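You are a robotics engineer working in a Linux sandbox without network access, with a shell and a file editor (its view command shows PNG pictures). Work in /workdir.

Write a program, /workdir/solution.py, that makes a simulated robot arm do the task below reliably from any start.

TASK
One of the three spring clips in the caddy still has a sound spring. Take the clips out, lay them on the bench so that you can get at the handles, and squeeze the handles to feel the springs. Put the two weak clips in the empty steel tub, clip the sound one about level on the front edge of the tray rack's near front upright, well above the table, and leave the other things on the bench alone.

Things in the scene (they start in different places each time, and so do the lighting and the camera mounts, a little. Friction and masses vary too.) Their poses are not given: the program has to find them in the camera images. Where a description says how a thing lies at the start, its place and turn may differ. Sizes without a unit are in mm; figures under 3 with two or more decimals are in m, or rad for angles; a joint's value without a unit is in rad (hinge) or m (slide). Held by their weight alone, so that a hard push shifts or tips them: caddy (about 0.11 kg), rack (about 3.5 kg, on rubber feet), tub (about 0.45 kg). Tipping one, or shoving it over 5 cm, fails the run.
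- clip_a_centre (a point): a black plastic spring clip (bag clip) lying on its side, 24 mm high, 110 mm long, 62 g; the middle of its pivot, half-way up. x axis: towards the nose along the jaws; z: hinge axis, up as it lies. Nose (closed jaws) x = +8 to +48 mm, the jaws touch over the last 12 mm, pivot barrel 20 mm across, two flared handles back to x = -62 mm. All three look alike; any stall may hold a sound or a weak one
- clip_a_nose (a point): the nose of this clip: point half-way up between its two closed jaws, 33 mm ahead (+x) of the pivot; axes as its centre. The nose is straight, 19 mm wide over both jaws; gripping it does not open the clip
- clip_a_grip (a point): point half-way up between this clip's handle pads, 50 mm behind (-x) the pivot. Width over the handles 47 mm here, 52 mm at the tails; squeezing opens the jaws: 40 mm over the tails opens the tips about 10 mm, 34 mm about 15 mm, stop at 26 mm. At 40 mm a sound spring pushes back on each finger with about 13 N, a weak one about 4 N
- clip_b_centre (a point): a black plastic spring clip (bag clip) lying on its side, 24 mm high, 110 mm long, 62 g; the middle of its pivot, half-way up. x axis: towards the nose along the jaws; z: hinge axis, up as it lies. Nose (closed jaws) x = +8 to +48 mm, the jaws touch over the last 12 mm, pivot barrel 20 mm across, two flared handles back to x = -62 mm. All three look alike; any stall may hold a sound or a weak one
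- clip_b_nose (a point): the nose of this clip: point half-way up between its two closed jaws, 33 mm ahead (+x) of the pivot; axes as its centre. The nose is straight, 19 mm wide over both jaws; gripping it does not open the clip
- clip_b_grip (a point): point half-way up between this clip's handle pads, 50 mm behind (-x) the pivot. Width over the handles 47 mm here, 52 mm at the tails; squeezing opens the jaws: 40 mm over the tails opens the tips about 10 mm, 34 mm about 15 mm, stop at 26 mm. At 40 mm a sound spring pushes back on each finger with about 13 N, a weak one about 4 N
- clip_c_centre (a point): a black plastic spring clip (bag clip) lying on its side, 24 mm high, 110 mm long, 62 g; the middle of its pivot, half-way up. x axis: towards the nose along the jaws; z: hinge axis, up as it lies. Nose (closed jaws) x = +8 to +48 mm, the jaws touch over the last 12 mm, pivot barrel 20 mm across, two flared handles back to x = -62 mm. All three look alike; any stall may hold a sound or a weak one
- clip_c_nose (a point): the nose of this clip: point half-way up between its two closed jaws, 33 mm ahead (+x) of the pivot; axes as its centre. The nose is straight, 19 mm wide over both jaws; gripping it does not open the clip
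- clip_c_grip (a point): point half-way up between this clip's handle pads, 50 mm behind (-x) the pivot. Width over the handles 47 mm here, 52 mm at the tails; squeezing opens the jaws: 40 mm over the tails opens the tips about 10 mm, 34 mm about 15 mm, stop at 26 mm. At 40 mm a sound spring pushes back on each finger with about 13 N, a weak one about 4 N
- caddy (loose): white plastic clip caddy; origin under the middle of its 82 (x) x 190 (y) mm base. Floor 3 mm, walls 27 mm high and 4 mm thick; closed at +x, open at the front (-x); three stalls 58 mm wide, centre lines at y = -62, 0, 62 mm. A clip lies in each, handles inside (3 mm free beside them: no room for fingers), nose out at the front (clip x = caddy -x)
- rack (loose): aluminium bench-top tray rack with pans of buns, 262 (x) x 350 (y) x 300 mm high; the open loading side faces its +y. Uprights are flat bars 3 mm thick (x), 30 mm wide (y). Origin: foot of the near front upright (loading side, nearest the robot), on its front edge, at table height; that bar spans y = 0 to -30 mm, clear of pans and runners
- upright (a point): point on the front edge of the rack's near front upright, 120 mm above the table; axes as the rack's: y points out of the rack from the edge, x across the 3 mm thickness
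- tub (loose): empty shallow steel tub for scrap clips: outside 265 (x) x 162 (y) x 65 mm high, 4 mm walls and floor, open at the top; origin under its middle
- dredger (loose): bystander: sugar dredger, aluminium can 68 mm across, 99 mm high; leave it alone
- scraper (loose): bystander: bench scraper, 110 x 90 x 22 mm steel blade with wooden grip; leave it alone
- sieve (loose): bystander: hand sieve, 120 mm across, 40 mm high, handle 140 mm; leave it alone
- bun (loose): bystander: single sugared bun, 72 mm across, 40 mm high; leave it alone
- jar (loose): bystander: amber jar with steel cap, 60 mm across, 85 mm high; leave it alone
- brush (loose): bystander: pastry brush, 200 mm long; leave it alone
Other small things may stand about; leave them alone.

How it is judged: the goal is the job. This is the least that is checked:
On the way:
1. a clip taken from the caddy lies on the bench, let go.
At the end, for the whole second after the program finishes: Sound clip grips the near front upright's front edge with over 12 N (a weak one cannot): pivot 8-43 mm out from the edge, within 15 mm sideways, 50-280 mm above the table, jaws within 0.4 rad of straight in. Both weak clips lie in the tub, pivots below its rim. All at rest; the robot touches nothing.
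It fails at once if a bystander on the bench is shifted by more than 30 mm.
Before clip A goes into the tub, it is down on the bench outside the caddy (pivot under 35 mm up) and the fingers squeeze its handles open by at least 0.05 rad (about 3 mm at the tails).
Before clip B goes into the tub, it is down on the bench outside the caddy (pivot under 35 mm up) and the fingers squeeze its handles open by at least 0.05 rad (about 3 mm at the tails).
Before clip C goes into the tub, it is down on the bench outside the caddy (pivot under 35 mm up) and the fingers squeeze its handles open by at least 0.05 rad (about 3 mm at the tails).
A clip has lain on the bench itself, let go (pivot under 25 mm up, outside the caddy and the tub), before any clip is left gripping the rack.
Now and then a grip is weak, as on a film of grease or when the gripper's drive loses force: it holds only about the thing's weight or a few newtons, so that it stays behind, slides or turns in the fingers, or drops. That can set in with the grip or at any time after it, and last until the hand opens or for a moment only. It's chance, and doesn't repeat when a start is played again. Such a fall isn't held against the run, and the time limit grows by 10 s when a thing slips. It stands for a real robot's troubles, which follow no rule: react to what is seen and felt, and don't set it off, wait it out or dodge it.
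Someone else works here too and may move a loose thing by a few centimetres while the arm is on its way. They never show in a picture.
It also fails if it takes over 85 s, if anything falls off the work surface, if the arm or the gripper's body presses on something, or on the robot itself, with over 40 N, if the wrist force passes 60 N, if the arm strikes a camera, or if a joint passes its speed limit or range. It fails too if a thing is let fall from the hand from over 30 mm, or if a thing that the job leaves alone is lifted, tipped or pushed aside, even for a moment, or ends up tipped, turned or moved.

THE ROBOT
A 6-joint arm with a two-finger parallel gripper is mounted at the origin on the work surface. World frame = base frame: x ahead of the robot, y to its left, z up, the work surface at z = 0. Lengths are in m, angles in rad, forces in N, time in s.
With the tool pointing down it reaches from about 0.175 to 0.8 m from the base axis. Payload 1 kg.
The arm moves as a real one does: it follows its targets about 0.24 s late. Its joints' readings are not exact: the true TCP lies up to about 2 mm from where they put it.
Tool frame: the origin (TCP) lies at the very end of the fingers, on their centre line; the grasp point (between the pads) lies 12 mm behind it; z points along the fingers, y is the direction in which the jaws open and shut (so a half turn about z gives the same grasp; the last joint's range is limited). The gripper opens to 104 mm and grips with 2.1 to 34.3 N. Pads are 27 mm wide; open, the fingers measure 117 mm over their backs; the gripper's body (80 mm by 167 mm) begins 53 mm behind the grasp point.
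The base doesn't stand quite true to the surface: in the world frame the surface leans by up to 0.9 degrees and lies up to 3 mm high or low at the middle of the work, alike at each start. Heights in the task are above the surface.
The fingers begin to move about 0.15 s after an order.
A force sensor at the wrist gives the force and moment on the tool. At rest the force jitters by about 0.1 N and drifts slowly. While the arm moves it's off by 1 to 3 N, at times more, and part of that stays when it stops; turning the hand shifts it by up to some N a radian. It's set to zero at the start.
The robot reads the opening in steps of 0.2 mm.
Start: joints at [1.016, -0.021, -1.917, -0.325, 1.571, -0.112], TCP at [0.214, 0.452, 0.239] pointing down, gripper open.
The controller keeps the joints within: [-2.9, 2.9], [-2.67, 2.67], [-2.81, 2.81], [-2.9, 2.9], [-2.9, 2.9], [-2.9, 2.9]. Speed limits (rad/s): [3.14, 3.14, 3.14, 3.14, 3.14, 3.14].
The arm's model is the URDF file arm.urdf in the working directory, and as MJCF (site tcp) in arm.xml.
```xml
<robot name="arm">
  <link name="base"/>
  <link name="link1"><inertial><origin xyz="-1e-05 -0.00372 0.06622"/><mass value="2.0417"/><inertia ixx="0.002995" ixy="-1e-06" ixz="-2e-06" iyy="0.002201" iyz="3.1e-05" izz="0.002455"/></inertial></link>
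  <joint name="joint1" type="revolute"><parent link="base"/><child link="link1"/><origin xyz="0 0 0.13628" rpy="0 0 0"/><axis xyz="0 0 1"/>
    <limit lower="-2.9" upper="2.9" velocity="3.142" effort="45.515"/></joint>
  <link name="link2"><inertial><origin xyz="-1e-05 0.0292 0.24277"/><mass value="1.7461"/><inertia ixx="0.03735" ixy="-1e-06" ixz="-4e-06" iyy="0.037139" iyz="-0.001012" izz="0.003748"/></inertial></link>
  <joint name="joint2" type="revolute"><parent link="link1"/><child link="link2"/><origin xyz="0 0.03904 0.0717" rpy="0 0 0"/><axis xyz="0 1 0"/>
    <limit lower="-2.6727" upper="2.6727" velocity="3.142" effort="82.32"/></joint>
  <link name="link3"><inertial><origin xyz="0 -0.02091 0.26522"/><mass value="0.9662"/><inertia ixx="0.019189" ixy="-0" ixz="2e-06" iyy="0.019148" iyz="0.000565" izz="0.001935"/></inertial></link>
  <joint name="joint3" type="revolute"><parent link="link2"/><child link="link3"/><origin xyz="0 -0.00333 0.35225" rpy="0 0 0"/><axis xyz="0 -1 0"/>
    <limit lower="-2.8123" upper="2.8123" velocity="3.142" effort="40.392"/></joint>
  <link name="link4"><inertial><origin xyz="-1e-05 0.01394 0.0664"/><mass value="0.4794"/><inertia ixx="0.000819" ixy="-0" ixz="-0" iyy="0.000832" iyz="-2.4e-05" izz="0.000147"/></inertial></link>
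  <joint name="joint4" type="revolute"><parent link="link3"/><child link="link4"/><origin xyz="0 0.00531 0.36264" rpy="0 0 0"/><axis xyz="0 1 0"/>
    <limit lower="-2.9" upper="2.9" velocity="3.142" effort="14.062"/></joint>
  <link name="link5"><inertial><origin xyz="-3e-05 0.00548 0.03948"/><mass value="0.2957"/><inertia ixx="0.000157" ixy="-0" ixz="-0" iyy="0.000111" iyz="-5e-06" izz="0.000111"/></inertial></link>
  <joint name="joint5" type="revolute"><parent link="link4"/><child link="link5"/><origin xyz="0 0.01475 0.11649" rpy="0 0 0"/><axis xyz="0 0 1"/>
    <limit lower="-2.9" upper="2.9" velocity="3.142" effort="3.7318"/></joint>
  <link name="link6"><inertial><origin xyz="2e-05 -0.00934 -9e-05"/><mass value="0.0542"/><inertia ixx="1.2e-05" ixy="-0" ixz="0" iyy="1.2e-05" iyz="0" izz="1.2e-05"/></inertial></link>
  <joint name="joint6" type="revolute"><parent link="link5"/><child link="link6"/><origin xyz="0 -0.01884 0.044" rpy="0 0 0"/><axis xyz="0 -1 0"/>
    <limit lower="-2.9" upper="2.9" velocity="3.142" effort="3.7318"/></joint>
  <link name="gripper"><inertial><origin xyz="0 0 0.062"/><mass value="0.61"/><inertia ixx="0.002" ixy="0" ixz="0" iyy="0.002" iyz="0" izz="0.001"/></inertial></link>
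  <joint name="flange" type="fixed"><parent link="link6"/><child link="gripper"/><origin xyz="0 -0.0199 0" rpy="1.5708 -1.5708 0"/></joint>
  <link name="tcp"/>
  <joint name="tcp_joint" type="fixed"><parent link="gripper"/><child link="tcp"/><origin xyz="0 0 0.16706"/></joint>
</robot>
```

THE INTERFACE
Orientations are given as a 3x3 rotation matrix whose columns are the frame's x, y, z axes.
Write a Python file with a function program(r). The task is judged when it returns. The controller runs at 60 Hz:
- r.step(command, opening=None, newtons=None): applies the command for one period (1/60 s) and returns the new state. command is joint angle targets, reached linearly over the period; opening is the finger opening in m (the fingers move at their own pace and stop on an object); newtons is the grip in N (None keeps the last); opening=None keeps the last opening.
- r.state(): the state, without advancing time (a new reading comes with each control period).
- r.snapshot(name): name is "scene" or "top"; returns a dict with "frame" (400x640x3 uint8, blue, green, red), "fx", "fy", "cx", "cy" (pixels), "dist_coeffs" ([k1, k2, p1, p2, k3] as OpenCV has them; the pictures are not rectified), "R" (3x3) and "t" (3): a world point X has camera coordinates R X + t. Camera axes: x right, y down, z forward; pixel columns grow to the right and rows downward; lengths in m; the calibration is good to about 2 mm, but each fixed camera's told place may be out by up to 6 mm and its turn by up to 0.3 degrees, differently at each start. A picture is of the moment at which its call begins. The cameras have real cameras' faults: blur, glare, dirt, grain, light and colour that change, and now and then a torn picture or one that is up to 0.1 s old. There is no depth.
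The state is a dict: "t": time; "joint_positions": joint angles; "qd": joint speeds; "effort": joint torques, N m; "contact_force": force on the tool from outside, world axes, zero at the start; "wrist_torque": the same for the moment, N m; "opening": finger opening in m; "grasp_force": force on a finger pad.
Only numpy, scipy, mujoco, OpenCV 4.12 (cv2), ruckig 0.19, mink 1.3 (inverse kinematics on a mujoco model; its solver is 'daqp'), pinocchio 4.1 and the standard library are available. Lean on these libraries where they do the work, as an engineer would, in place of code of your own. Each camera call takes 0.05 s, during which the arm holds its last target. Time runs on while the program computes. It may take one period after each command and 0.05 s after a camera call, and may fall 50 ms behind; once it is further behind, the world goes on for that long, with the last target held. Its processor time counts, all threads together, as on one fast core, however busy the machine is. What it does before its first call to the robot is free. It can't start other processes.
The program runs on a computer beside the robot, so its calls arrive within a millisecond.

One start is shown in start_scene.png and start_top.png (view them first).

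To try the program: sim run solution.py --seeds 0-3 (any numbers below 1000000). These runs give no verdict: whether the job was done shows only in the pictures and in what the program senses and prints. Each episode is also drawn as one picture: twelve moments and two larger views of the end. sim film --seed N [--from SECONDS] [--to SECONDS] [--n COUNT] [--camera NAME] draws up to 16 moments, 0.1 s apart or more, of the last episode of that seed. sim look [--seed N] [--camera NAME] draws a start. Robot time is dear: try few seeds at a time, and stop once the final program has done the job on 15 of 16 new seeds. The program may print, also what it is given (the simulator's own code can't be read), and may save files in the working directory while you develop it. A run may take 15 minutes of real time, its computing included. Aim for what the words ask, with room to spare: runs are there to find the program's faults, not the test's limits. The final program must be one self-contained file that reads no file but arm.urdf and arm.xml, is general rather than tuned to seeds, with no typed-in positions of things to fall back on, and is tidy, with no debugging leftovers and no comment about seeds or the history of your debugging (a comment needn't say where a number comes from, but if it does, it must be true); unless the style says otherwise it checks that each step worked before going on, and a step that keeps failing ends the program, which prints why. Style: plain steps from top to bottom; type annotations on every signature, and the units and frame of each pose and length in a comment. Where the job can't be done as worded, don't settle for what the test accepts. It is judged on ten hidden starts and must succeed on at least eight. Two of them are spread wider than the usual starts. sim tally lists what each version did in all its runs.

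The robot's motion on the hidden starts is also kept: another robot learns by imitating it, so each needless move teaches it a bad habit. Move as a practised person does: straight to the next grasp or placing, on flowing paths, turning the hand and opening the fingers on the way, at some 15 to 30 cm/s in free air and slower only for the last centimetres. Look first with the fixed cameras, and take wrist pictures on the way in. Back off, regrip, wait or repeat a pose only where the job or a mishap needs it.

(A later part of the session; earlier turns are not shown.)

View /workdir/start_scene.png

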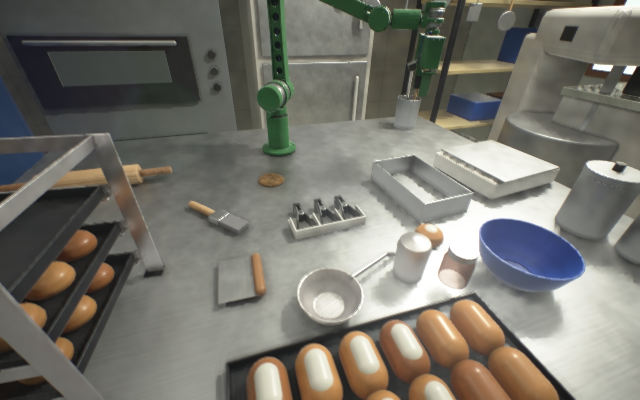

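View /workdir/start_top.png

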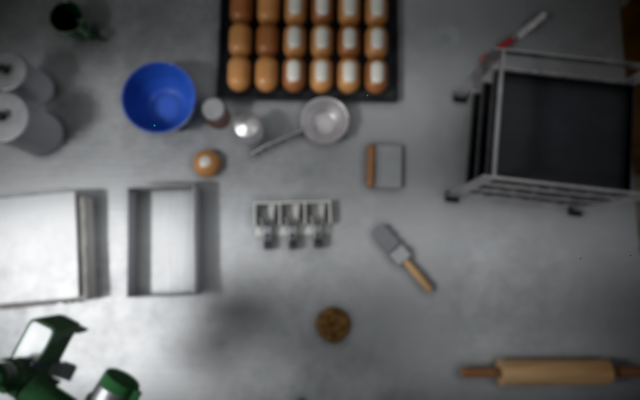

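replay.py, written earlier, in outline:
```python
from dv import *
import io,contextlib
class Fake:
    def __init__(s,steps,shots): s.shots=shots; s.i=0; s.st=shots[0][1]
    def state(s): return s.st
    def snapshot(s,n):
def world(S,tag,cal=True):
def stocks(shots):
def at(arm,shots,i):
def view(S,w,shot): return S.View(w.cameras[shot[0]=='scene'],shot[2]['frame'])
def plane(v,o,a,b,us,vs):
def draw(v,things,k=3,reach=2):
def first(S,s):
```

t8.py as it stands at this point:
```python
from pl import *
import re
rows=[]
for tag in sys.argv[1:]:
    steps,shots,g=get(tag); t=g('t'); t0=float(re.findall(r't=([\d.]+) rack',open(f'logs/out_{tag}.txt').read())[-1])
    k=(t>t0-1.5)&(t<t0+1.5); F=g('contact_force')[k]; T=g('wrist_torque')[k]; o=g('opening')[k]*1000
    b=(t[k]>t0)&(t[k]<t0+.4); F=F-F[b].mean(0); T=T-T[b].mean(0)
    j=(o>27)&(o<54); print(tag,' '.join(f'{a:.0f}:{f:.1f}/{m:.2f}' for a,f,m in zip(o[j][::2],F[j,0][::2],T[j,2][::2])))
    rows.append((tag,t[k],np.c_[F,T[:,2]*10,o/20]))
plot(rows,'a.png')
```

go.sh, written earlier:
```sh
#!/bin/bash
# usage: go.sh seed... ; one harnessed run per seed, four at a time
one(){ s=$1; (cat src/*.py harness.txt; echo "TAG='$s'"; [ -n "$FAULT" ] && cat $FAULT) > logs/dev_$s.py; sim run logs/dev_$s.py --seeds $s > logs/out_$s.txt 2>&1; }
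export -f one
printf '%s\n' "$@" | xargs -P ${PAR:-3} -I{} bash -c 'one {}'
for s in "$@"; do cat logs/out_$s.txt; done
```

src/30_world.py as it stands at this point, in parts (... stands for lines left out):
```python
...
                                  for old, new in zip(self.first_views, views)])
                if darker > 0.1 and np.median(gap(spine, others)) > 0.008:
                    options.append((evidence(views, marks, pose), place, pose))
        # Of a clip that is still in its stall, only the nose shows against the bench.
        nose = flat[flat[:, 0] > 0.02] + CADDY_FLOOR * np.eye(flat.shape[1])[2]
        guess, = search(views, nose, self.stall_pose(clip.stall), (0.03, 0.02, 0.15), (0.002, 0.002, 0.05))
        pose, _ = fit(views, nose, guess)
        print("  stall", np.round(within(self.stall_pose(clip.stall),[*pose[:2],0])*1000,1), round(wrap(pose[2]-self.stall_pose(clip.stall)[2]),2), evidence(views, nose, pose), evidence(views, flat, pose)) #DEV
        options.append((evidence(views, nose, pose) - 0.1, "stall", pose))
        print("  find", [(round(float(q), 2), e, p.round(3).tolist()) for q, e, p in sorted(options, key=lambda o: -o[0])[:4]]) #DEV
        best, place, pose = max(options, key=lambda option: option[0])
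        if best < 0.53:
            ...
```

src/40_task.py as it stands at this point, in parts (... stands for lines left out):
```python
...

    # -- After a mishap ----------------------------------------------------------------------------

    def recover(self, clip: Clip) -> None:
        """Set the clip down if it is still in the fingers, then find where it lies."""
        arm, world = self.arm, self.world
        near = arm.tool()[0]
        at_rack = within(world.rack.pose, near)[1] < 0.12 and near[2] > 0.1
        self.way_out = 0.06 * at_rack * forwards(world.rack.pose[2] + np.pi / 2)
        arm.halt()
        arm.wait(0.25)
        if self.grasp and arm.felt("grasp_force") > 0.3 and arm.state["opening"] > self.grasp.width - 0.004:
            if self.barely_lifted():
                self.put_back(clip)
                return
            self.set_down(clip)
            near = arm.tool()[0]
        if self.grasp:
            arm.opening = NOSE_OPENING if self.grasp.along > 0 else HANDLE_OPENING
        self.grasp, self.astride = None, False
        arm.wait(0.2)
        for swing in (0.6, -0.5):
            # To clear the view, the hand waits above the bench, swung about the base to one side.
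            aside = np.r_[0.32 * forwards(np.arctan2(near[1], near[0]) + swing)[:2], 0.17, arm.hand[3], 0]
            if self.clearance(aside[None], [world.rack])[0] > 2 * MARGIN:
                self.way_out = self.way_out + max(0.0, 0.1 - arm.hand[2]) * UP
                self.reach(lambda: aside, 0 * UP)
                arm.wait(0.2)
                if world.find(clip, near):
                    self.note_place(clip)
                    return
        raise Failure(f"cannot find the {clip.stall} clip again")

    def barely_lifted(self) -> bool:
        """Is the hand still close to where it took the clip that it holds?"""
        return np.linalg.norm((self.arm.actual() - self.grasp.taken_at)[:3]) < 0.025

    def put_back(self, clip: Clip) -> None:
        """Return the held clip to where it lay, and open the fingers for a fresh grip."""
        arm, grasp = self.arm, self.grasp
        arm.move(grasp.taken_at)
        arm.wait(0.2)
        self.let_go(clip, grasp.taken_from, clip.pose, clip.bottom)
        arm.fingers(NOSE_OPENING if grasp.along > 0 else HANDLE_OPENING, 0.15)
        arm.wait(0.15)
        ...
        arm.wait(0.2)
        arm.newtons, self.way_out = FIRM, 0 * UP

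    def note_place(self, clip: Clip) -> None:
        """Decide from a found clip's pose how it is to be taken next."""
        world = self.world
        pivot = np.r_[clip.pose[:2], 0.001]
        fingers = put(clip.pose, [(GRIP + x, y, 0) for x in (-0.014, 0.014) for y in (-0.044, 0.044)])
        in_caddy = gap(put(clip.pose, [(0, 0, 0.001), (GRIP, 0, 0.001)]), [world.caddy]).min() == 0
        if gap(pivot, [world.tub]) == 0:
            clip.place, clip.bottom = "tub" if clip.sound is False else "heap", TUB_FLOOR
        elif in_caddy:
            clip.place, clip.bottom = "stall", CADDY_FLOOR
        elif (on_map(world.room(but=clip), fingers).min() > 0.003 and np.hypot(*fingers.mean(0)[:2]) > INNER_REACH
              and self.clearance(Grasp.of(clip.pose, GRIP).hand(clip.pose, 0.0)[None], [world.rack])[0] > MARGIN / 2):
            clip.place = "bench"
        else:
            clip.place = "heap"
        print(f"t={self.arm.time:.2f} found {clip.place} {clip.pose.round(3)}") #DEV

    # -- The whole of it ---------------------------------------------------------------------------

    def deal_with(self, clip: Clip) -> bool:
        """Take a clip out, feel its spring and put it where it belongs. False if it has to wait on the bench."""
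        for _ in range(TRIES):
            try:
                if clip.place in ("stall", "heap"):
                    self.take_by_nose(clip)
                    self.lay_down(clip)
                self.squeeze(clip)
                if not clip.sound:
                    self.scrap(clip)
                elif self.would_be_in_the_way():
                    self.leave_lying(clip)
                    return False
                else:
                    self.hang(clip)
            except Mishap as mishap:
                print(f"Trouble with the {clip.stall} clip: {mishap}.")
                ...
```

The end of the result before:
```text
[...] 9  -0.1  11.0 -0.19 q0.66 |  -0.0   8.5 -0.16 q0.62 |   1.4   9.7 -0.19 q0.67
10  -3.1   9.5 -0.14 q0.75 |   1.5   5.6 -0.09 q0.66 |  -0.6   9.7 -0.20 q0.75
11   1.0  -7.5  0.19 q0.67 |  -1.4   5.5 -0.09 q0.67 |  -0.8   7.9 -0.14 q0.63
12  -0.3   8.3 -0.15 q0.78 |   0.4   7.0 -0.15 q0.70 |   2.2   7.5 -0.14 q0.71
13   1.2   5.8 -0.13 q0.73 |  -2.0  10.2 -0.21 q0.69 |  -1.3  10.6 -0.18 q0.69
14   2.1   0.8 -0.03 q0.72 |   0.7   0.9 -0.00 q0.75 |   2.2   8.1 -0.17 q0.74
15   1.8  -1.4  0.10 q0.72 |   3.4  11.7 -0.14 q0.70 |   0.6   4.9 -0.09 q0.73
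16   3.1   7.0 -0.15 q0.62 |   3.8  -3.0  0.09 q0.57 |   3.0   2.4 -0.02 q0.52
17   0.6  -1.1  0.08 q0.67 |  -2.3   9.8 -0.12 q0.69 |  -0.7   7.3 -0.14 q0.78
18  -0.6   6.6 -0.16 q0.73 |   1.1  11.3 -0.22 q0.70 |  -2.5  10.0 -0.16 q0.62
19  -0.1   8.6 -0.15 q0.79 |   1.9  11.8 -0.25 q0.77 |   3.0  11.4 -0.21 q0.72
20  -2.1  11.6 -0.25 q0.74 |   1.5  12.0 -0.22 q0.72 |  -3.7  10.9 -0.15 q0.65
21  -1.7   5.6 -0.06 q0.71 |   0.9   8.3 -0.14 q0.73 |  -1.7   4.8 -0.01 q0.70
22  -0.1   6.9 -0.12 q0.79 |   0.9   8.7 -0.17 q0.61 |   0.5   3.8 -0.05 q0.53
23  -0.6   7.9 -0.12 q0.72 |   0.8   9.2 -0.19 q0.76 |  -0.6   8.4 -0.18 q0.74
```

```bash
cd /workdir && cat > sub.py <<'E'
def sub(f,a,b,n=1):
    s=open(f).read(); assert s.count(a)>=1,(f,a); open(f,'w').write(s.replace(a,b) if n==0 else s.replace(a,b,n))
def between(f,a,b,new):
    s=open(f).read(); i=s.index(a); j=s.index(b,i) if b else len(s); open(f,'w').write(s[:i]+new+s[j:])
h,v,a,w,t=['src/'+x for x in ('00_head.py','10_vision.py','20_arm.py','30_world.py','40_task.py')]
E
cat > t17.py <<'E'
from replay import *
S=mod()
for s in range(24):
    with contextlib.redirect_stdout(io.StringIO()): w=first(S,s)
    V=w.first_views; flat=S.flat_clip_marks(); nose=flat[flat[:,0]>.02]+.003*np.eye(14)[2]; out=[]
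    for c in w.clips:
        d=np.arange(-.02,.04,.002); sh=d[:,None]*S.spin(c.pose[2])[:2,0]
        q=np.mean([v.votes(nose,c.pose,sh) for v in V],0)
        out.append('%5.1f q%.2f (%.2f at end)'%(d[q.argmax()]*1000,q.max(),q[-1]))
    print(s,' | '.join(out))
E
python t17.py
```

```text
0   4.0 q0.64 (0.06 at end) |   4.0 q0.69 (0.09 at end) |   6.0 q0.58 (0.20 at end)
1   6.0 q0.74 (0.35 at end) |  -2.0 q0.71 (0.31 at end) |  -4.0 q0.73 (0.25 at end)
2   2.0 q0.64 (0.01 at end) |   2.0 q0.63 (0.08 at end) |   2.0 q0.57 (0.05 at end)
3  -0.0 q0.62 (0.05 at end) |  -2.0 q0.61 (0.10 at end) |  -2.0 q0.64 (0.03 at end)
4  -2.0 q0.66 (0.07 at end) |  -2.0 q0.61 (0.08 at end) |  -0.0 q0.66 (0.06 at end)
5  -0.0 q0.71 (0.15 at end) |  -2.0 q0.69 (0.12 at end) |   2.0 q0.67 (0.15 at end)
6  -4.0 q0.75 (0.11 at end) |  -2.0 q0.78 (0.07 at end) |  -0.0 q0.82 (0.03 at end)
7   2.0 q0.65 (0.09 at end) |  -0.0 q0.73 (0.09 at end) |   4.0 q0.60 (0.02 at end)
8  -2.0 q0.70 (0.14 at end) |  -0.0 q0.78 (0.04 at end) |  -0.0 q0.69 (0.14 at end)
9   8.0 q0.59 (0.15 at end) |   4.0 q0.55 (0.08 at end) |  -6.0 q0.49 (0.05 at end)
10  -0.0 q0.63 (0.15 at end) |   2.0 q0.67 (0.07 at end) |   2.0 q0.62 (0.07 at end)
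11  -0.0 q0.69 (0.08 at end) |  -2.0 q0.65 (0.11 at end) |  -0.0 q0.64 (0.10 at end)
12  -2.0 q0.72 (0.11 at end) |  -2.0 q0.65 (0.13 at end) |  -0.0 q0.62 (0.12 at end)
13   2.0 q0.72 (0.06 at end) |  -0.0 q0.64 (0.07 at end) |  -0.0 q0.59 (0.07 at end)
14   2.0 q0.75 (0.08 at end) |  -0.0 q0.79 (0.01 at end) |   4.0 q0.67 (0.11 at end)
15   2.0 q0.71 (0.06 at end) |  -2.0 q0.69 (0.13 at end) |   6.0 q0.64 (0.16 at end)
16   4.0 q0.59 (0.11 at end) |   6.0 q0.60 (0.09 at end) |   2.0 q0.56 (0.09 at end)
17  -2.0 q0.71 (0.10 at end) |  -4.0 q0.60 (0.08 at end) |  -4.0 q0.72 (0.12 at end)
18   2.0 q0.65 (0.11 at end) |   4.0 q0.63 (0.07 at end) |  -0.0 q0.59 (0.12 at end)
19  -0.0 q0.67 (0.09 at end) |   2.0 q0.68 (0.11 at end) |  -0.0 q0.61 (0.06 at end)
20  -2.0 q0.67 (0.02 at end) |   4.0 q0.65 (0.08 at end) |  -2.0 q0.54 (0.10 at end)
21  -2.0 q0.67 (0.03 at end) |  -0.0 q0.67 (0.03 at end) |  -0.0 q0.64 (0.03 at end)
22  -2.0 q0.74 (0.14 at end) |   2.0 q0.57 (0.09 at end) |  -0.0 q0.59 (0.09 at end)
23  -4.0 q0.69 (0.12 at end) |  -2.0 q0.65 (0.15 at end) |  -4.0 q0.70 (0.10 at end)
```

```bash
cd /workdir && cat > t18.py <<'E'
from replay import *
S=mod(); ims=[]
for tag in [9,1,2,5,0,8,14,21]:
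    try:
      with contextlib.redirect_stdout(io.StringIO()): steps,shots,arm,w=world(S,tag)
    except Exception as e: print(tag,e); continue
    top=view(S,w,[s for s in shots if s[0]=='top'][-1]); flat=S.flat_clip_marks()
    G=S.search([top],flat,np.r_[w.tub.pose[:2],0],(.1,.1,np.pi),(.004,.004,.09),count=4); P=[S.fit([top],flat,g)[0] for g in G]
    old=w.first_views[0]
    def dk(p):
        sp=S.put(p,np.linspace((-0.03, 0, 0.012), (0.044, 0, 0.012), 16)); return np.mean(old.brightness(sp)-top.brightness(sp))
    print(tag,[(round(S.evidence([top],flat,p),2),round(float(dk(p)),2),(S.within(w.tub.pose,[*p[:2],0])[:2]*1000).round().tolist()) for p in P])
    ims.append(around(top,np.r_[w.tub.pose[:2],0],draw(top,[(flat,p) for p in P[:2]],4),170,4))
cv2.imwrite('a.png',grid(ims,4))
E
python t18.py
```

View /workdir/a.png

```text
9 [(np.float64(0.62), 0.86, [17.0, -53.0]), (np.float64(0.42), 0.74, [26.0, -45.0]), (np.float64(0.53), -0.02, [-81.0, 57.0]), (np.float64(0.48), 0.52, [-57.0, -16.0])]
1 [(np.float64(0.55), 0.74, [24.0, -19.0]), (np.float64(0.31), 0.32, [58.0, 80.0]), (np.float64(0.54), 0.11, [14.0, -96.0]), (np.float64(0.51), 0.75, [34.0, -19.0])]
2 [(np.float64(0.64), 0.6, [54.0, -19.0]), (np.float64(0.62), 0.94, [-29.0, 88.0]), (np.float64(0.55), 0.58, [-51.0, -52.0]), (np.float64(0.47), 0.65, [-53.0, -22.0])]
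5 [(np.float64(0.54), 0.31, [-1.0, 57.0]), (np.float64(0.54), 0.37, [26.0, 58.0]), (np.float64(0.38), 0.43, [44.0, 53.0]), (np.float64(0.5), 0.71, [29.0, -26.0])]
0 ('scene', 'top', 3)
8 ('scene', 'top', 3)
14 ('scene', 'top', 3)
21 ('scene', 'top', 3)
```

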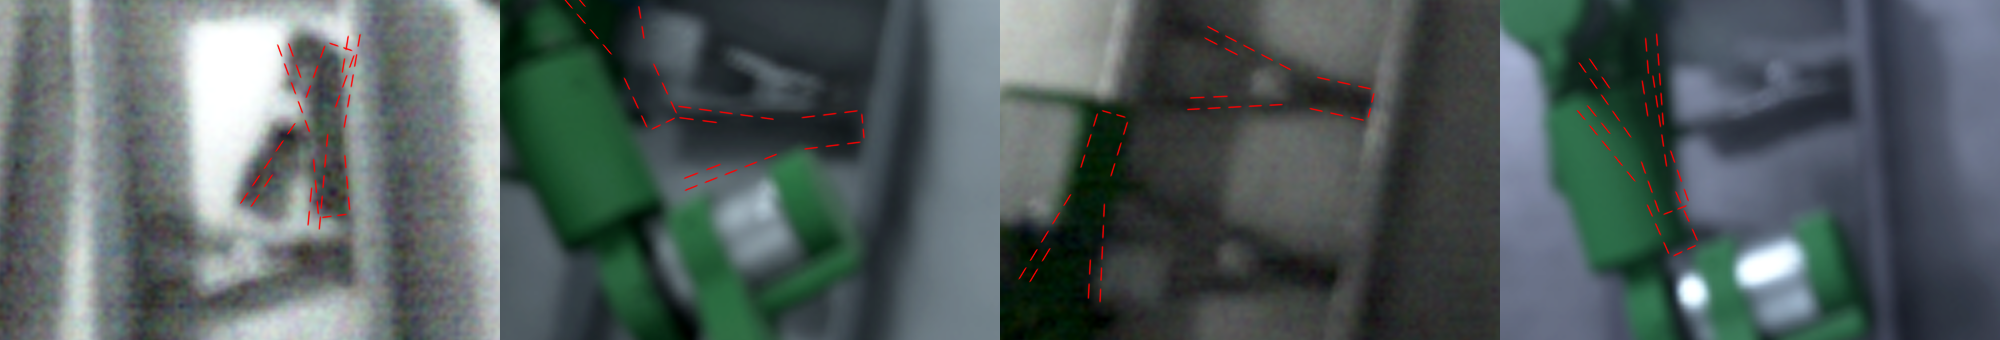

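```bash
cd /workdir && python - <<'E'
from sub import *
between(w,"        # Of a clip that is still in its stall",'        print("  find"','''        # Of a clip that is still in its stall, only the nose shows against the bench.
        nose = flat[flat[:, 0] > 0.02] + CADDY_FLOOR * np.eye(flat.shape[1])[2]
        home = self.stall_pose(clip.stall)
        for pose in home + np.arange(0, 0.035, 0.003)[:, None] * spin(home[2])[:, 0]:
            options.append((evidence(views, nose, pose) + 0.05, "stall", pose))
''')
between(t,"    def recover(","    def barely_lifted",'''    def recover(self, clip: Clip) -> None:
        """Set the clip down if it is still in the fingers, then find where it lies."""
        arm, world = self.arm, self.world
        near = arm.tool()[0]
        at_rack = within(world.rack.pose, near)[1] < 0.12 and near[2] > 0.1
        self.way_out = 0.06 * at_rack * forwards(world.rack.pose[2] + np.pi / 2)
        arm.halt()
        arm.wait(0.25)
        if self.grasp and arm.felt("grasp_force") > 0.3 and arm.state["opening"] > self.grasp.width - 0.004:
            if self.barely_lifted():
                self.put_back(clip)
                return
            self.set_down(clip)
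            near = arm.tool()[0]
        if self.grasp:
            arm.opening = NOSE_OPENING if self.grasp.along > 0 else HANDLE_OPENING
        self.grasp, self.astride = None, False
        arm.wait(0.2)
        self.look_for(clip, near)

    def look_for(self, clip: Clip, near: Array) -> None:
        """Find a clip that was lost near a point [m, bench frame]."""
        arm, world = self.arm, self.world
        for swing in (0.6, -0.5):
            # To clear the view, the hand waits above the bench, swung about the base to one side.
            aside = 0.32 * forwards(np.arctan2(near[1], near[0]) + swing) + [0, 0, 0.17, arm.hand[3], 0, 0]
            if self.clearance(aside[None], [world.rack])[0] < 2 * MARGIN:
                continue
            self.way_out = self.way_out + max(0.0, 0.1 - arm.hand[2] - self.way_out[2]) * UP
            self.reach(lambda: aside, 0 * UP)
            arm.wait(0.2)
            if world.find(clip, near):
                self.note_place(clip)
                return
        if clip.sound is not False or gap(near * [1, 1, 0], [world.tub]) > 0.07:
            raise Failure(f"cannot find the {clip.stall} clip again")
        print(f"The {clip.stall} clip was lost at the tub and is not on the bench, so it is taken to be in the tub.")
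        clip.place, clip.pose = "tub", np.r_[near[:2], world.tub.pose[2]]

''')
between(t,"    def note_place(","    # -- The whole of it",'''    def note_place(self, clip: Clip) -> None:
        """Decide from a found clip's pose how it is to be taken next."""
        world = self.world
        fingers = put(clip.pose, [(GRIP + x, y, 0) for x in (-0.014, 0.014) for y in (-0.044, 0.044)])
        if gap(np.r_[clip.pose[:2], 0], [world.tub]) == 0:
            clip.place, clip.bottom = "tub" if clip.sound is False else clip.place, TUB_FLOOR
        elif np.hypot(*put(clip.pose, [NOSE, 0, 0])[:2]) < INNER_REACH - 0.01 > np.hypot(*fingers.mean(0)[:2]):
            raise Failure(f"the {clip.stall} clip has fallen too near the base")
        elif (clip.place == "heap" and on_map(world.room(but=clip), fingers).min() > 0.003
              and np.hypot(*fingers.mean(0)[:2]) > INNER_REACH - 0.01
              and self.clearance(Grasp.of(clip.pose, GRIP).hand(clip.pose, 0.0)[None], [world.rack])[0] > MARGIN / 2):
            clip.place = "bench"
        print(f"t={self.arm.time:.2f} found {clip.place} {clip.pose.round(3)}") #DEV

    def roll_over(self, clip: Clip) -> None:
        """Tip a clip that stands on edge past its balance, so that it comes to lie on its side."""
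        arm, world = self.arm, self.world
        upright = Grasp.of(clip.pose, -0.005).hand(clip.pose, 0.0)
        self.reach(lambda: upright, 0.08 * UP, opening=NOSE_OPENING)
        self.settle(0.15)
        arm.fingers(0.005, 0.15)
        rolled = upright
        if self.firm(0.018, 0.03):
            options = upright + 0.016 * UP + np.outer([0.85, -0.85], ROLL)
            rolled = options[np.argmax(self.clearance(options, world.obstacles(but=clip)))]
            arm.move(upright + 0.016 * UP, rolled)
            arm.wait(0.15)
        arm.fingers(0.042, 0.1)
        arm.wait(0.2)
        self.way_out = np.r_[-0.05 * tool_axes(rolled)[:, 2], 0, 0, 0]
        arm.move(rolled + self.way_out)
        self.look_for(clip, upright[:3])

''')
sub(t,'''                if clip.place in ("stall", "heap"):
''','''                if clip.place == "edge":
                    self.roll_over(clip)
                    continue
                if clip.place in ("stall", "heap"):
''')
sub(t,'''        self.way_out = np.r_[-0.05 * tool_axes(rolled)[:, 2], 0, 0, 0]
        arm.move(rolled + self.way_out)
''','''        self.way_out = np.r_[-0.06 * tool_axes(rolled)[:, 2], 0, 0, 0]
''')
sub(t,"self.way_out = self.way_out + max(0.0, 0.1 - arm.hand[2] - self.way_out[2]) * UP","""if self.way_out[2] == 0:
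                self.way_out = self.way_out + max(0.0, 0.1 - arm.hand[2]) * UP""")
E
PAR=4 ./go.sh 3 16 9 22
```

```text
seed 3: ran (37.3 s, 0.58 s of it while the program computed)
  peaks (forces smoothed over 0.04 s; joint_speed as a share of its limit): {'wrist_N': 5.79, 'joint_speed': 0.73}; upsets: ['rack was moved 25 mm at 2.8 s']
  printed:
      spot caddy [0.84 0.73 0.63]
      spot rack [0.8  0.63 0.62]
      spot tub [0.75 0.65 0.63]
    survey 0.7583 [([0.495, -0.048, 0.044], [0.7, 0.82]), ([0.443, 0.358, 0.068], [0.33, 0.75]), ([0.449, -0.185, -0.069], [0.58, 0.4])]
      t=3.08 suspect rack [-0.9 -0.8  9.5] q 0.06/0.40
      t=3.14 search rack [-12.7  21.5   0.6] q 0.07->0.34/0.49
      t=3.14 track rack [-12.7  21.5   0.6] q 0.34/0.49
      t=3.14 route 0.05 0.09 0.09 room 0.011
      t=3.69 suspect rack [ 0.5  1.1 -2.4] q 0.33/0.40
      t=3.76 search rack [-0.   0.2 -0. ] q 0.34->0.34/0.49
      t=5.01 calib [-4.2  0.9 -0. ]
      t=5.01 search tub [-4.6  1.7 -3.1] q 0.56->0.56/0.54
      t=5.01 track tub [-4.5  1.7 -3.1] q 0.56/0.54
      t=5.01 search rack [-0.1  0.1  0.7] q 0.31->0.31/0.46
    t=5.15 nose pitch 0.6 along 0.0283 w 0.0182
      spot [ 0.336  0.028 -1.882] 0.032
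      t=8.93 calib [ 0.6  0.2 -0.2]
    The right clip pushes back with 2.6 N: weak.
    t=9.02 squeezed rest 0.0513 along -0.0540 w 0.0258
    t=11.70 tub
      t=14.97 calib [ 1.3 -0.2  0.1]
    t=15.05 nose pitch 0 along 0.0344 w 0.0184
      spot [ 0.344  0.052 -1.882] 0.031
      t=18.53 calib [ 0.2 -0.  -0.1]
    The middle clip pushes back with 10.7 N: sound.
    t=18.62 squeezed rest 0.0513 along -0.0540 w 0.0260
      t=21.30 calib [ 0.2 -0.1  0.1]
    t=21.38 nose pitch 0 along 0.0330 w 0.0184
      spot [ 0.352 -0.068 -1.362] 0.008
      t=25.12 calib [ 0.2 -0.1  0.2]
    The left clip pushes back with 2.6 N: weak.
    t=25.20 squeezed rest 0.0513 along -0.0540 w 0.0255
    t=28.32 tub
      t=31.35 calib [ 0. -0. -0.]
    t=31.43 squeezed rest 0.0513 along -0.0540 w 0.0260
    t=33.77 rack
      jaws 0.0501 0.0
    Done: the sound clip is on the upright and the weak ones are in the tub.
seed 3 drawn, picture: /workdir/pics/film_48_3.png
1 run
seed 16: ran (33.84 s, 0.46 s of it while the program computed)
  peaks (forces smoothed over 0.04 s; joint_speed as a share of its limit): {'wrist_N': 1.77, 'joint_speed': 0.68}; upsets: ['rack was moved 20 mm at 9.3 s']
  printed:
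      spot caddy [0.77 0.6  0.61]
      spot rack [0.76 0.51 0.75]
      spot tub [0.68 0.45 0.55]
    survey 0.6833 [([0.527, -0.026, -0.511], [0.78, 0.46]), ([0.536, 0.227, -0.098], [0.48, 0.45]), ([0.393, -0.376, -0.002], [0.54, 0.55])]
      t=4.08 calib [-0.8 -1.9  0.6]
    t=4.17 nose pitch 0 along 0.0332 w 0.0184
      spot [ 0.352  0.012 -1.882] 0.026
      t=7.85 calib [0.3 0.4 0.1]
      t=7.85 search tub [0.3 0.5 1.5] q 0.30->0.30/0.47
    The right clip pushes back with 10.7 N: sound.
    t=7.99 squeezed rest 0.0513 along -0.0540 w 0.0260
      t=9.56 suspect rack [5.1 1.3 7.3] q 0.06/0.55
      t=9.62 search rack [19.2 -4.1  0.4] q 0.03->0.58/0.55
      t=9.62 track rack [19.2 -4.1  0.4] q 0.58/0.55
      t=9.94 suspect rack [0.5 0.2 0.3] q 0.56/0.55
    t=11.28 rack
      jaws 0.0501 0.0
      t=15.14 calib [-0.1 -0.4  0.2]
      t=15.14 search tub [-0.1 -1.9 -4.7] q 0.31->0.28/0.47
    t=15.22 nose pitch 0 along 0.0332 w 0.0184
      spot [ 0.352  0.012 -1.882] 0.026
      t=18.96 calib [0.  0.1 0. ]
      t=18.96 search tub [-0.1  0.4 -0.7] q 0.32->0.32/0.47
    The middle clip pushes back with 2.6 N: weak.
    t=19.04 squeezed rest 0.0513 along -0.0540 w 0.0253
      t=19.88 suspect tub [-0.7 -4.1 -0.5] q 0.44/0.45
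      t=19.94 search tub [-0.1 -0.5  4.9] q 0.24->0.24/0.47
      t=20.24 suspect tub [-0.8 -4.3 -1.3] q 0.41/0.45
      t=20.31 search tub [-0.3 -2.8  4.8] q 0.25->0.25/0.47
      t=20.54 suspect tub [-0.8 -4.4 -0.2] q 0.41/0.45
      t=20.61 search tub [-0.1 -3.2  2.5] q 0.27->0.27/0.47
      t=20.61 track tub [-0.1 -3.2  2.5] q 0.27/0.47
      t=20.81 search tub [-0.1  0.6 -0.6] q 0.29->0.29/0.47
    t=21.64 tub
      t=21.64 route 0.02 0 0 room 0.030
      t=24.46 calib [ 0.2 -0.1  0.2]
      t=24.46 search tub [ 0.3  0.5 -7.1] q 0.28->0.28/0.47
    t=24.61 nose pitch 0 along 0.0332 w 0.0184
      spot [ 0.352  0.012 -1.882] 0.026
      t=28.44 calib [-0.  0.  0.]
      t=28.44 search tub [-0.1  0.7  2.6] q 0.27->0.27/0.47
    The left clip pushes back with 2.6 N: weak.
    t=28.52 squeezed rest 0.0513 along -0.0540 w 0.0253
      t=28.52 route 0.02 0 0 room 0.033
      t=30.39 droop 0.3 0.08 vs 0.08
      t=30.46 search tub [-0.4 -3.4 16.1] q 0.32->0.27/0.46
    t=31.24 tub
    Done: the sound clip is on the upright and the weak ones are in the tub.
seed 16 drawn, picture: /workdir/pics/film_45_16.png
1 run
seed 9: ran (33.67 s, 0.4 s of it while the program computed)
  peaks (forces smoothed over 0.04 s; joint_speed as a share of its limit): {'wrist_N': 2.22, 'joint_speed': 0.67}; upsets: ['rack was moved 22 mm at 28.0 s']
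  printed:
      spot caddy [0.82 0.68 0.61]
      spot rack [0.76 0.63 0.54]
      spot tub [0.76 0.54 0.58]
    survey 0.8 [([0.579, 0.145, -0.141], [0.64, 0.78]), ([0.408, 0.363, 0.108], [0.42, 0.7]), ([0.42, -0.366, -0.003], [0.61, 0.35])]
      t=3.88 calib [-0.2 -2.9  0.9]
      t=3.88 track tub [-0.  -3.4 -1.6] q 0.48/0.56
    t=3.97 nose pitch 0 along 0.0332 w 0.0184
      spot [ 0.4    0.108 -1.622] 0.03
      t=7.62 calib [-0.1 -0.1  0.2]
    The right clip pushes back with 2.6 N: weak.
    t=7.70 squeezed rest 0.0513 along -0.0540 w 0.0255
    t=10.08 tub
      t=12.93 calib [ 0.3 -0.3 -0.1]
    t=13.02 nose pitch 0 along 0.0334 w 0.0184
      spot [ 0.4    0.108 -1.622] 0.03
      t=16.72 calib [-0.   0.1  0.1]
    The middle clip pushes back with 2.6 N: weak.
    t=16.80 squeezed rest 0.0513 along -0.0540 w 0.0255
    t=19.22 tub
      t=19.22 route 0.02 0 0 room 0.026
      t=21.95 calib [ 0.2 -0.  -0.1]
    t=22.03 nose pitch 0 along 0.0332 w 0.0184
      spot [ 0.4    0.116 -1.622] 0.028
      t=25.83 calib [ 0.  -0.   0.1]
    The left clip pushes back with 10.7 N: sound.
    t=25.92 squeezed rest 0.0513 along -0.0540 w 0.0260
      t=28.25 search rack [-18.8 -11.3   1.8] q 0.10->0.47/0.50
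      t=28.25 track rack [-18.8 -11.3   1.8] q 0.47/0.50
      t=28.82 suspect rack [ 0.1 -0.2  1.4] q 0.39/0.39
    t=30.13 rack
      jaws 0.0501 0.0
    Done: the sound clip is on the upright and the weak ones are in the tub.
seed 9 drawn, picture: /workdir/pics/film_46_9.png
1 run
seed 22: ran (33.08 s, 0.4 s of it while the program computed)
  peaks (forces smoothed over 0.04 s; joint_speed as a share of its limit): {'wrist_N': 1.63, 'joint_speed': 0.65}
  printed:
      spot caddy [0.76 0.55 0.62]
      spot rack [0.77 0.57 0.57]
      spot tub [0.68 0.6  0.48]
    survey 0.725 [([0.513, -0.021, -0.148], [0.71, 0.49]), ([0.382, 0.348, -0.104], [0.26, 0.55]), ([0.506, -0.323, 0.03], [0.62, 0.45])]
      t=4.14 calib [ 2.3 -2.1  0.6]
      t=4.14 track tub [ 2.5 -2.2 -2.2] q 0.38/0.41
    t=4.22 nose pitch 0 along 0.0360 w 0.0182
      spot [ 0.36   0.012 -1.622] 0.031
      t=7.88 calib [ 0.1  0.2 -0.1]
    The right clip pushes back with 2.6 N: weak.
    t=7.96 squeezed rest 0.0513 along -0.0540 w 0.0255
    t=10.64 tub
      t=13.72 calib [ 0.2 -0.  -0. ]
    t=13.81 nose pitch 0 along 0.0331 w 0.0184
      spot [ 0.368  0.044 -1.622] 0.035
      t=17.44 calib [-0.  -0.1  0.2]
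    The middle clip pushes back with 10.7 N: sound.
    t=17.52 squeezed rest 0.0513 along -0.0540 w 0.0258
    t=20.39 rack
      jaws 0.0501 0.0
      t=24.11 calib [ 0.1  0.  -0.1]
      t=24.11 search caddy [0.7 0.2 5.7] q 0.33->0.33/0.52
    t=24.27 nose pitch 0 along 0.0334 w 0.0184
      spot [ 0.408  0.108 -1.622] 0.032
      t=27.88 calib [-0.  -0.   0.2]
      t=27.88 search caddy [-0.3 -0.7 -0.3] q 0.36->0.36/0.52
    The left clip pushes back with 2.6 N: weak.
    t=27.97 squeezed rest 0.0513 along -0.0540 w 0.0253
      t=27.97 route 0.02 0 0 room 0.033
      t=29.25 droop -0.2 0.30 vs 0.30
    t=30.48 tub
    Done: the sound clip is on the upright and the weak ones are in the tub.
seed 22 drawn, picture: /workdir/pics/film_47_22.png
1 run
```

View /workdir/pics/film_48_3.png

```bash
cd /workdir && python t8.py 3 16 9 22; cat pl.py t7.py; python pl.py 22
```

View /workdir/a.png

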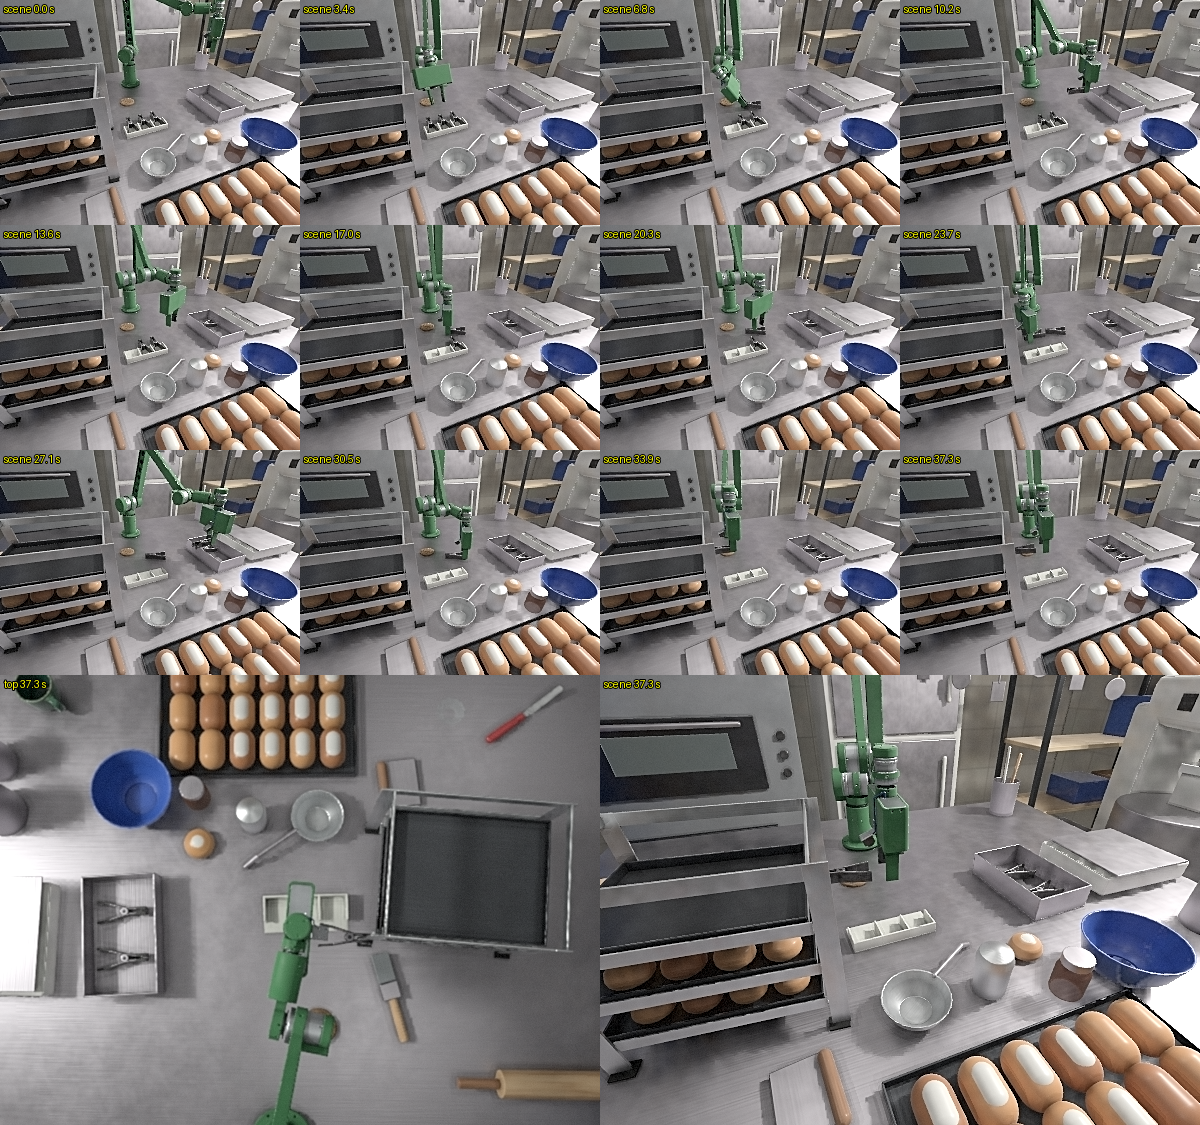

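```text
3 27:-0.1/-0.01 29:-0.0/-0.00 30:0.1/0.00 31:0.1/-0.00 33:0.0/-0.00 34:0.1/-0.00 36:0.1/-0.01 37:0.1/0.00 39:0.1/0.01 40:0.2/-0.00 42:0.2/-0.01 43:0.0/-0.01 45:0.1/0.00 46:0.1/-0.01 48:0.2/-0.00 49:0.3/-0.01 49:0.4/-0.00 50:0.2/-0.00 50:0.3/-0.00 50:0.1/-0.01 50:0.1/-0.00 50:0.2/-0.01 50:0.2/0.00 50:0.2/-0.00 50:0.3/-0.00 52:0.2/-0.01
16 27:0.1/-0.00 29:-0.2/-0.00 30:-0.1/-0.01 31:0.1/-0.00 33:-0.1/-0.00 34:-0.2/-0.01 36:-0.1/-0.01 37:0.3/-0.00 39:0.1/-0.01 40:-0.2/-0.04 42:-0.4/-0.05 43:-0.4/-0.04 45:-0.4/-0.04 46:-0.5/-0.03 48:-0.7/-0.03 49:-0.7/-0.00 49:-0.7/-0.01 50:-0.5/-0.02 50:-0.5/-0.01 50:-0.6/-0.00 50:-0.5/-0.00 50:-0.5/-0.02 50:-0.4/-0.01 50:-0.5/-0.00 50:-0.5/-0.00 52:-0.5/-0.01
9 27:0.1/-0.01 29:0.0/0.00 30:-0.1/-0.00 32:-0.4/-0.00 33:-0.4/0.00 34:-0.2/0.01 36:-0.1/0.00 37:0.1/0.00 39:-0.1/0.00 40:-0.1/0.00 42:-0.5/-0.06 43:-0.3/-0.04 45:-0.5/-0.05 46:-0.0/-0.05 48:-0.2/-0.03 49:-0.2/-0.03 49:0.1/0.01 50:0.2/0.00 50:0.0/-0.00 50:-0.2/0.00 50:-0.1/0.01 50:-0.1/-0.01 50:-0.2/0.00 50:-0.2/-0.00 50:-0.3/0.00 52:-0.2/-0.01
22 27:0.1/-0.00 29:0.2/0.00 30:0.1/0.01 31:-0.1/0.00 33:-0.0/0.00 34:-0.0/0.01 35:0.1/0.00 37:0.0/-0.01 38:-0.0/0.01 40:-0.1/-0.01 41:0.0/0.00 43:-0.0/0.01 44:0.0/0.00 46:-0.0/-0.01 47:0.1/-0.00 49:0.0/0.01 49:0.3/0.00 50:0.1/-0.00 50:-0.1/-0.00 50:0.0/0.01 50:-0.1/-0.01 50:0.1/-0.01 50:-0.0/0.00 50:-0.0/0.00 50:-0.0/0.00 52:-0.0/0.00
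import sys,pickle; from kin import *; from plot import plot; from util import BR,Bt
def get(tag):
    steps,shots=pickle.load(open(f'logs/last_{tag}.pkl','rb')); g=lambda k:np.array([l[3][k] for l in steps])
    return steps,shots,g
if __name__=='__main__':
    steps,shots,g=get(sys.argv[1]); t=g('t'); a,b=(float(sys.argv[2]),float(sys.argv[3])) if len(sys.argv)>2 else (0,999); k=(t>=a)&(t<=b)
    P=(np.array([fk(q)[0] for q in g('joint_positions')])-Bt)@BR; V=np.r_[0,np.linalg.norm(np.diff(P,axis=0),axis=1)/np.diff(t)]
    o=np.array([l[1] for l in steps],float)
    plot([(n,t[k],y[k]) for n,y in [('xy',P[:,:2]),('z',P[:,2]),('v',V),('q',g('joint_positions')),('F',g('contact_force')),('T',g('wrist_torque')),('open',np.c_[g('opening'),o]),('gf',g('grasp_force'))]],'a.png',H=170)
from replay import *
S=mod(); ims=[]; ims2=[]
for tag in (10,3,4,14,21,0,8):
    steps,shots,arm,w=world(S,tag); V=[view(S,w,s) for s in shots[-2:]]; w.track(w.rack,V); R=S.spin(w.rack.pose[2]); o=S.put(w.rack.pose,[0,0,.135])
    us=np.arange(-50,110,.4); vs=np.arange(50,-50,-.4)
    ims+=[ticks(norm(plane(V[1],o,R[:,1],R[:,2],us,vs)),us,vs),ticks(norm(plane(V[0],o+[0,0,.012],R[:,1],-R[:,0],us,vs)),us,vs)]
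    rest=[s for s in shots[6:] if abs(s[1]['qd']).max()<.03 and s[1]['opening']<.03]
    print(tag,[(s[0],round(s[1]['t'],2)) for s in rest])
    for s in rest[:2]:
        arm.state=s[1]; p,A=arm.tool(); v=view(S,w,s); u=v.camera.project(p+[0,0,.09]); M=np.array([[3,0,200-3*u[0]],[0,3,200-3*u[1]]]); im=norm(cv2.warpAffine(v.frame,M,(400,400),flags=cv2.INTER_CUBIC))
        for x in (-.0225,.0225):
            for y in (-.083,.083):
                for z in (-.076,-.159):
                    cv2.circle(im,tuple((M@[*v.camera.project(p+A@[x,y,z]),1]).round().astype(int)),2,(0,0,255),-1)
        ims2.append(im)
cv2.imwrite('a.png',grid(ims,4)); cv2.imwrite('b.png',grid(ims2,4))
```

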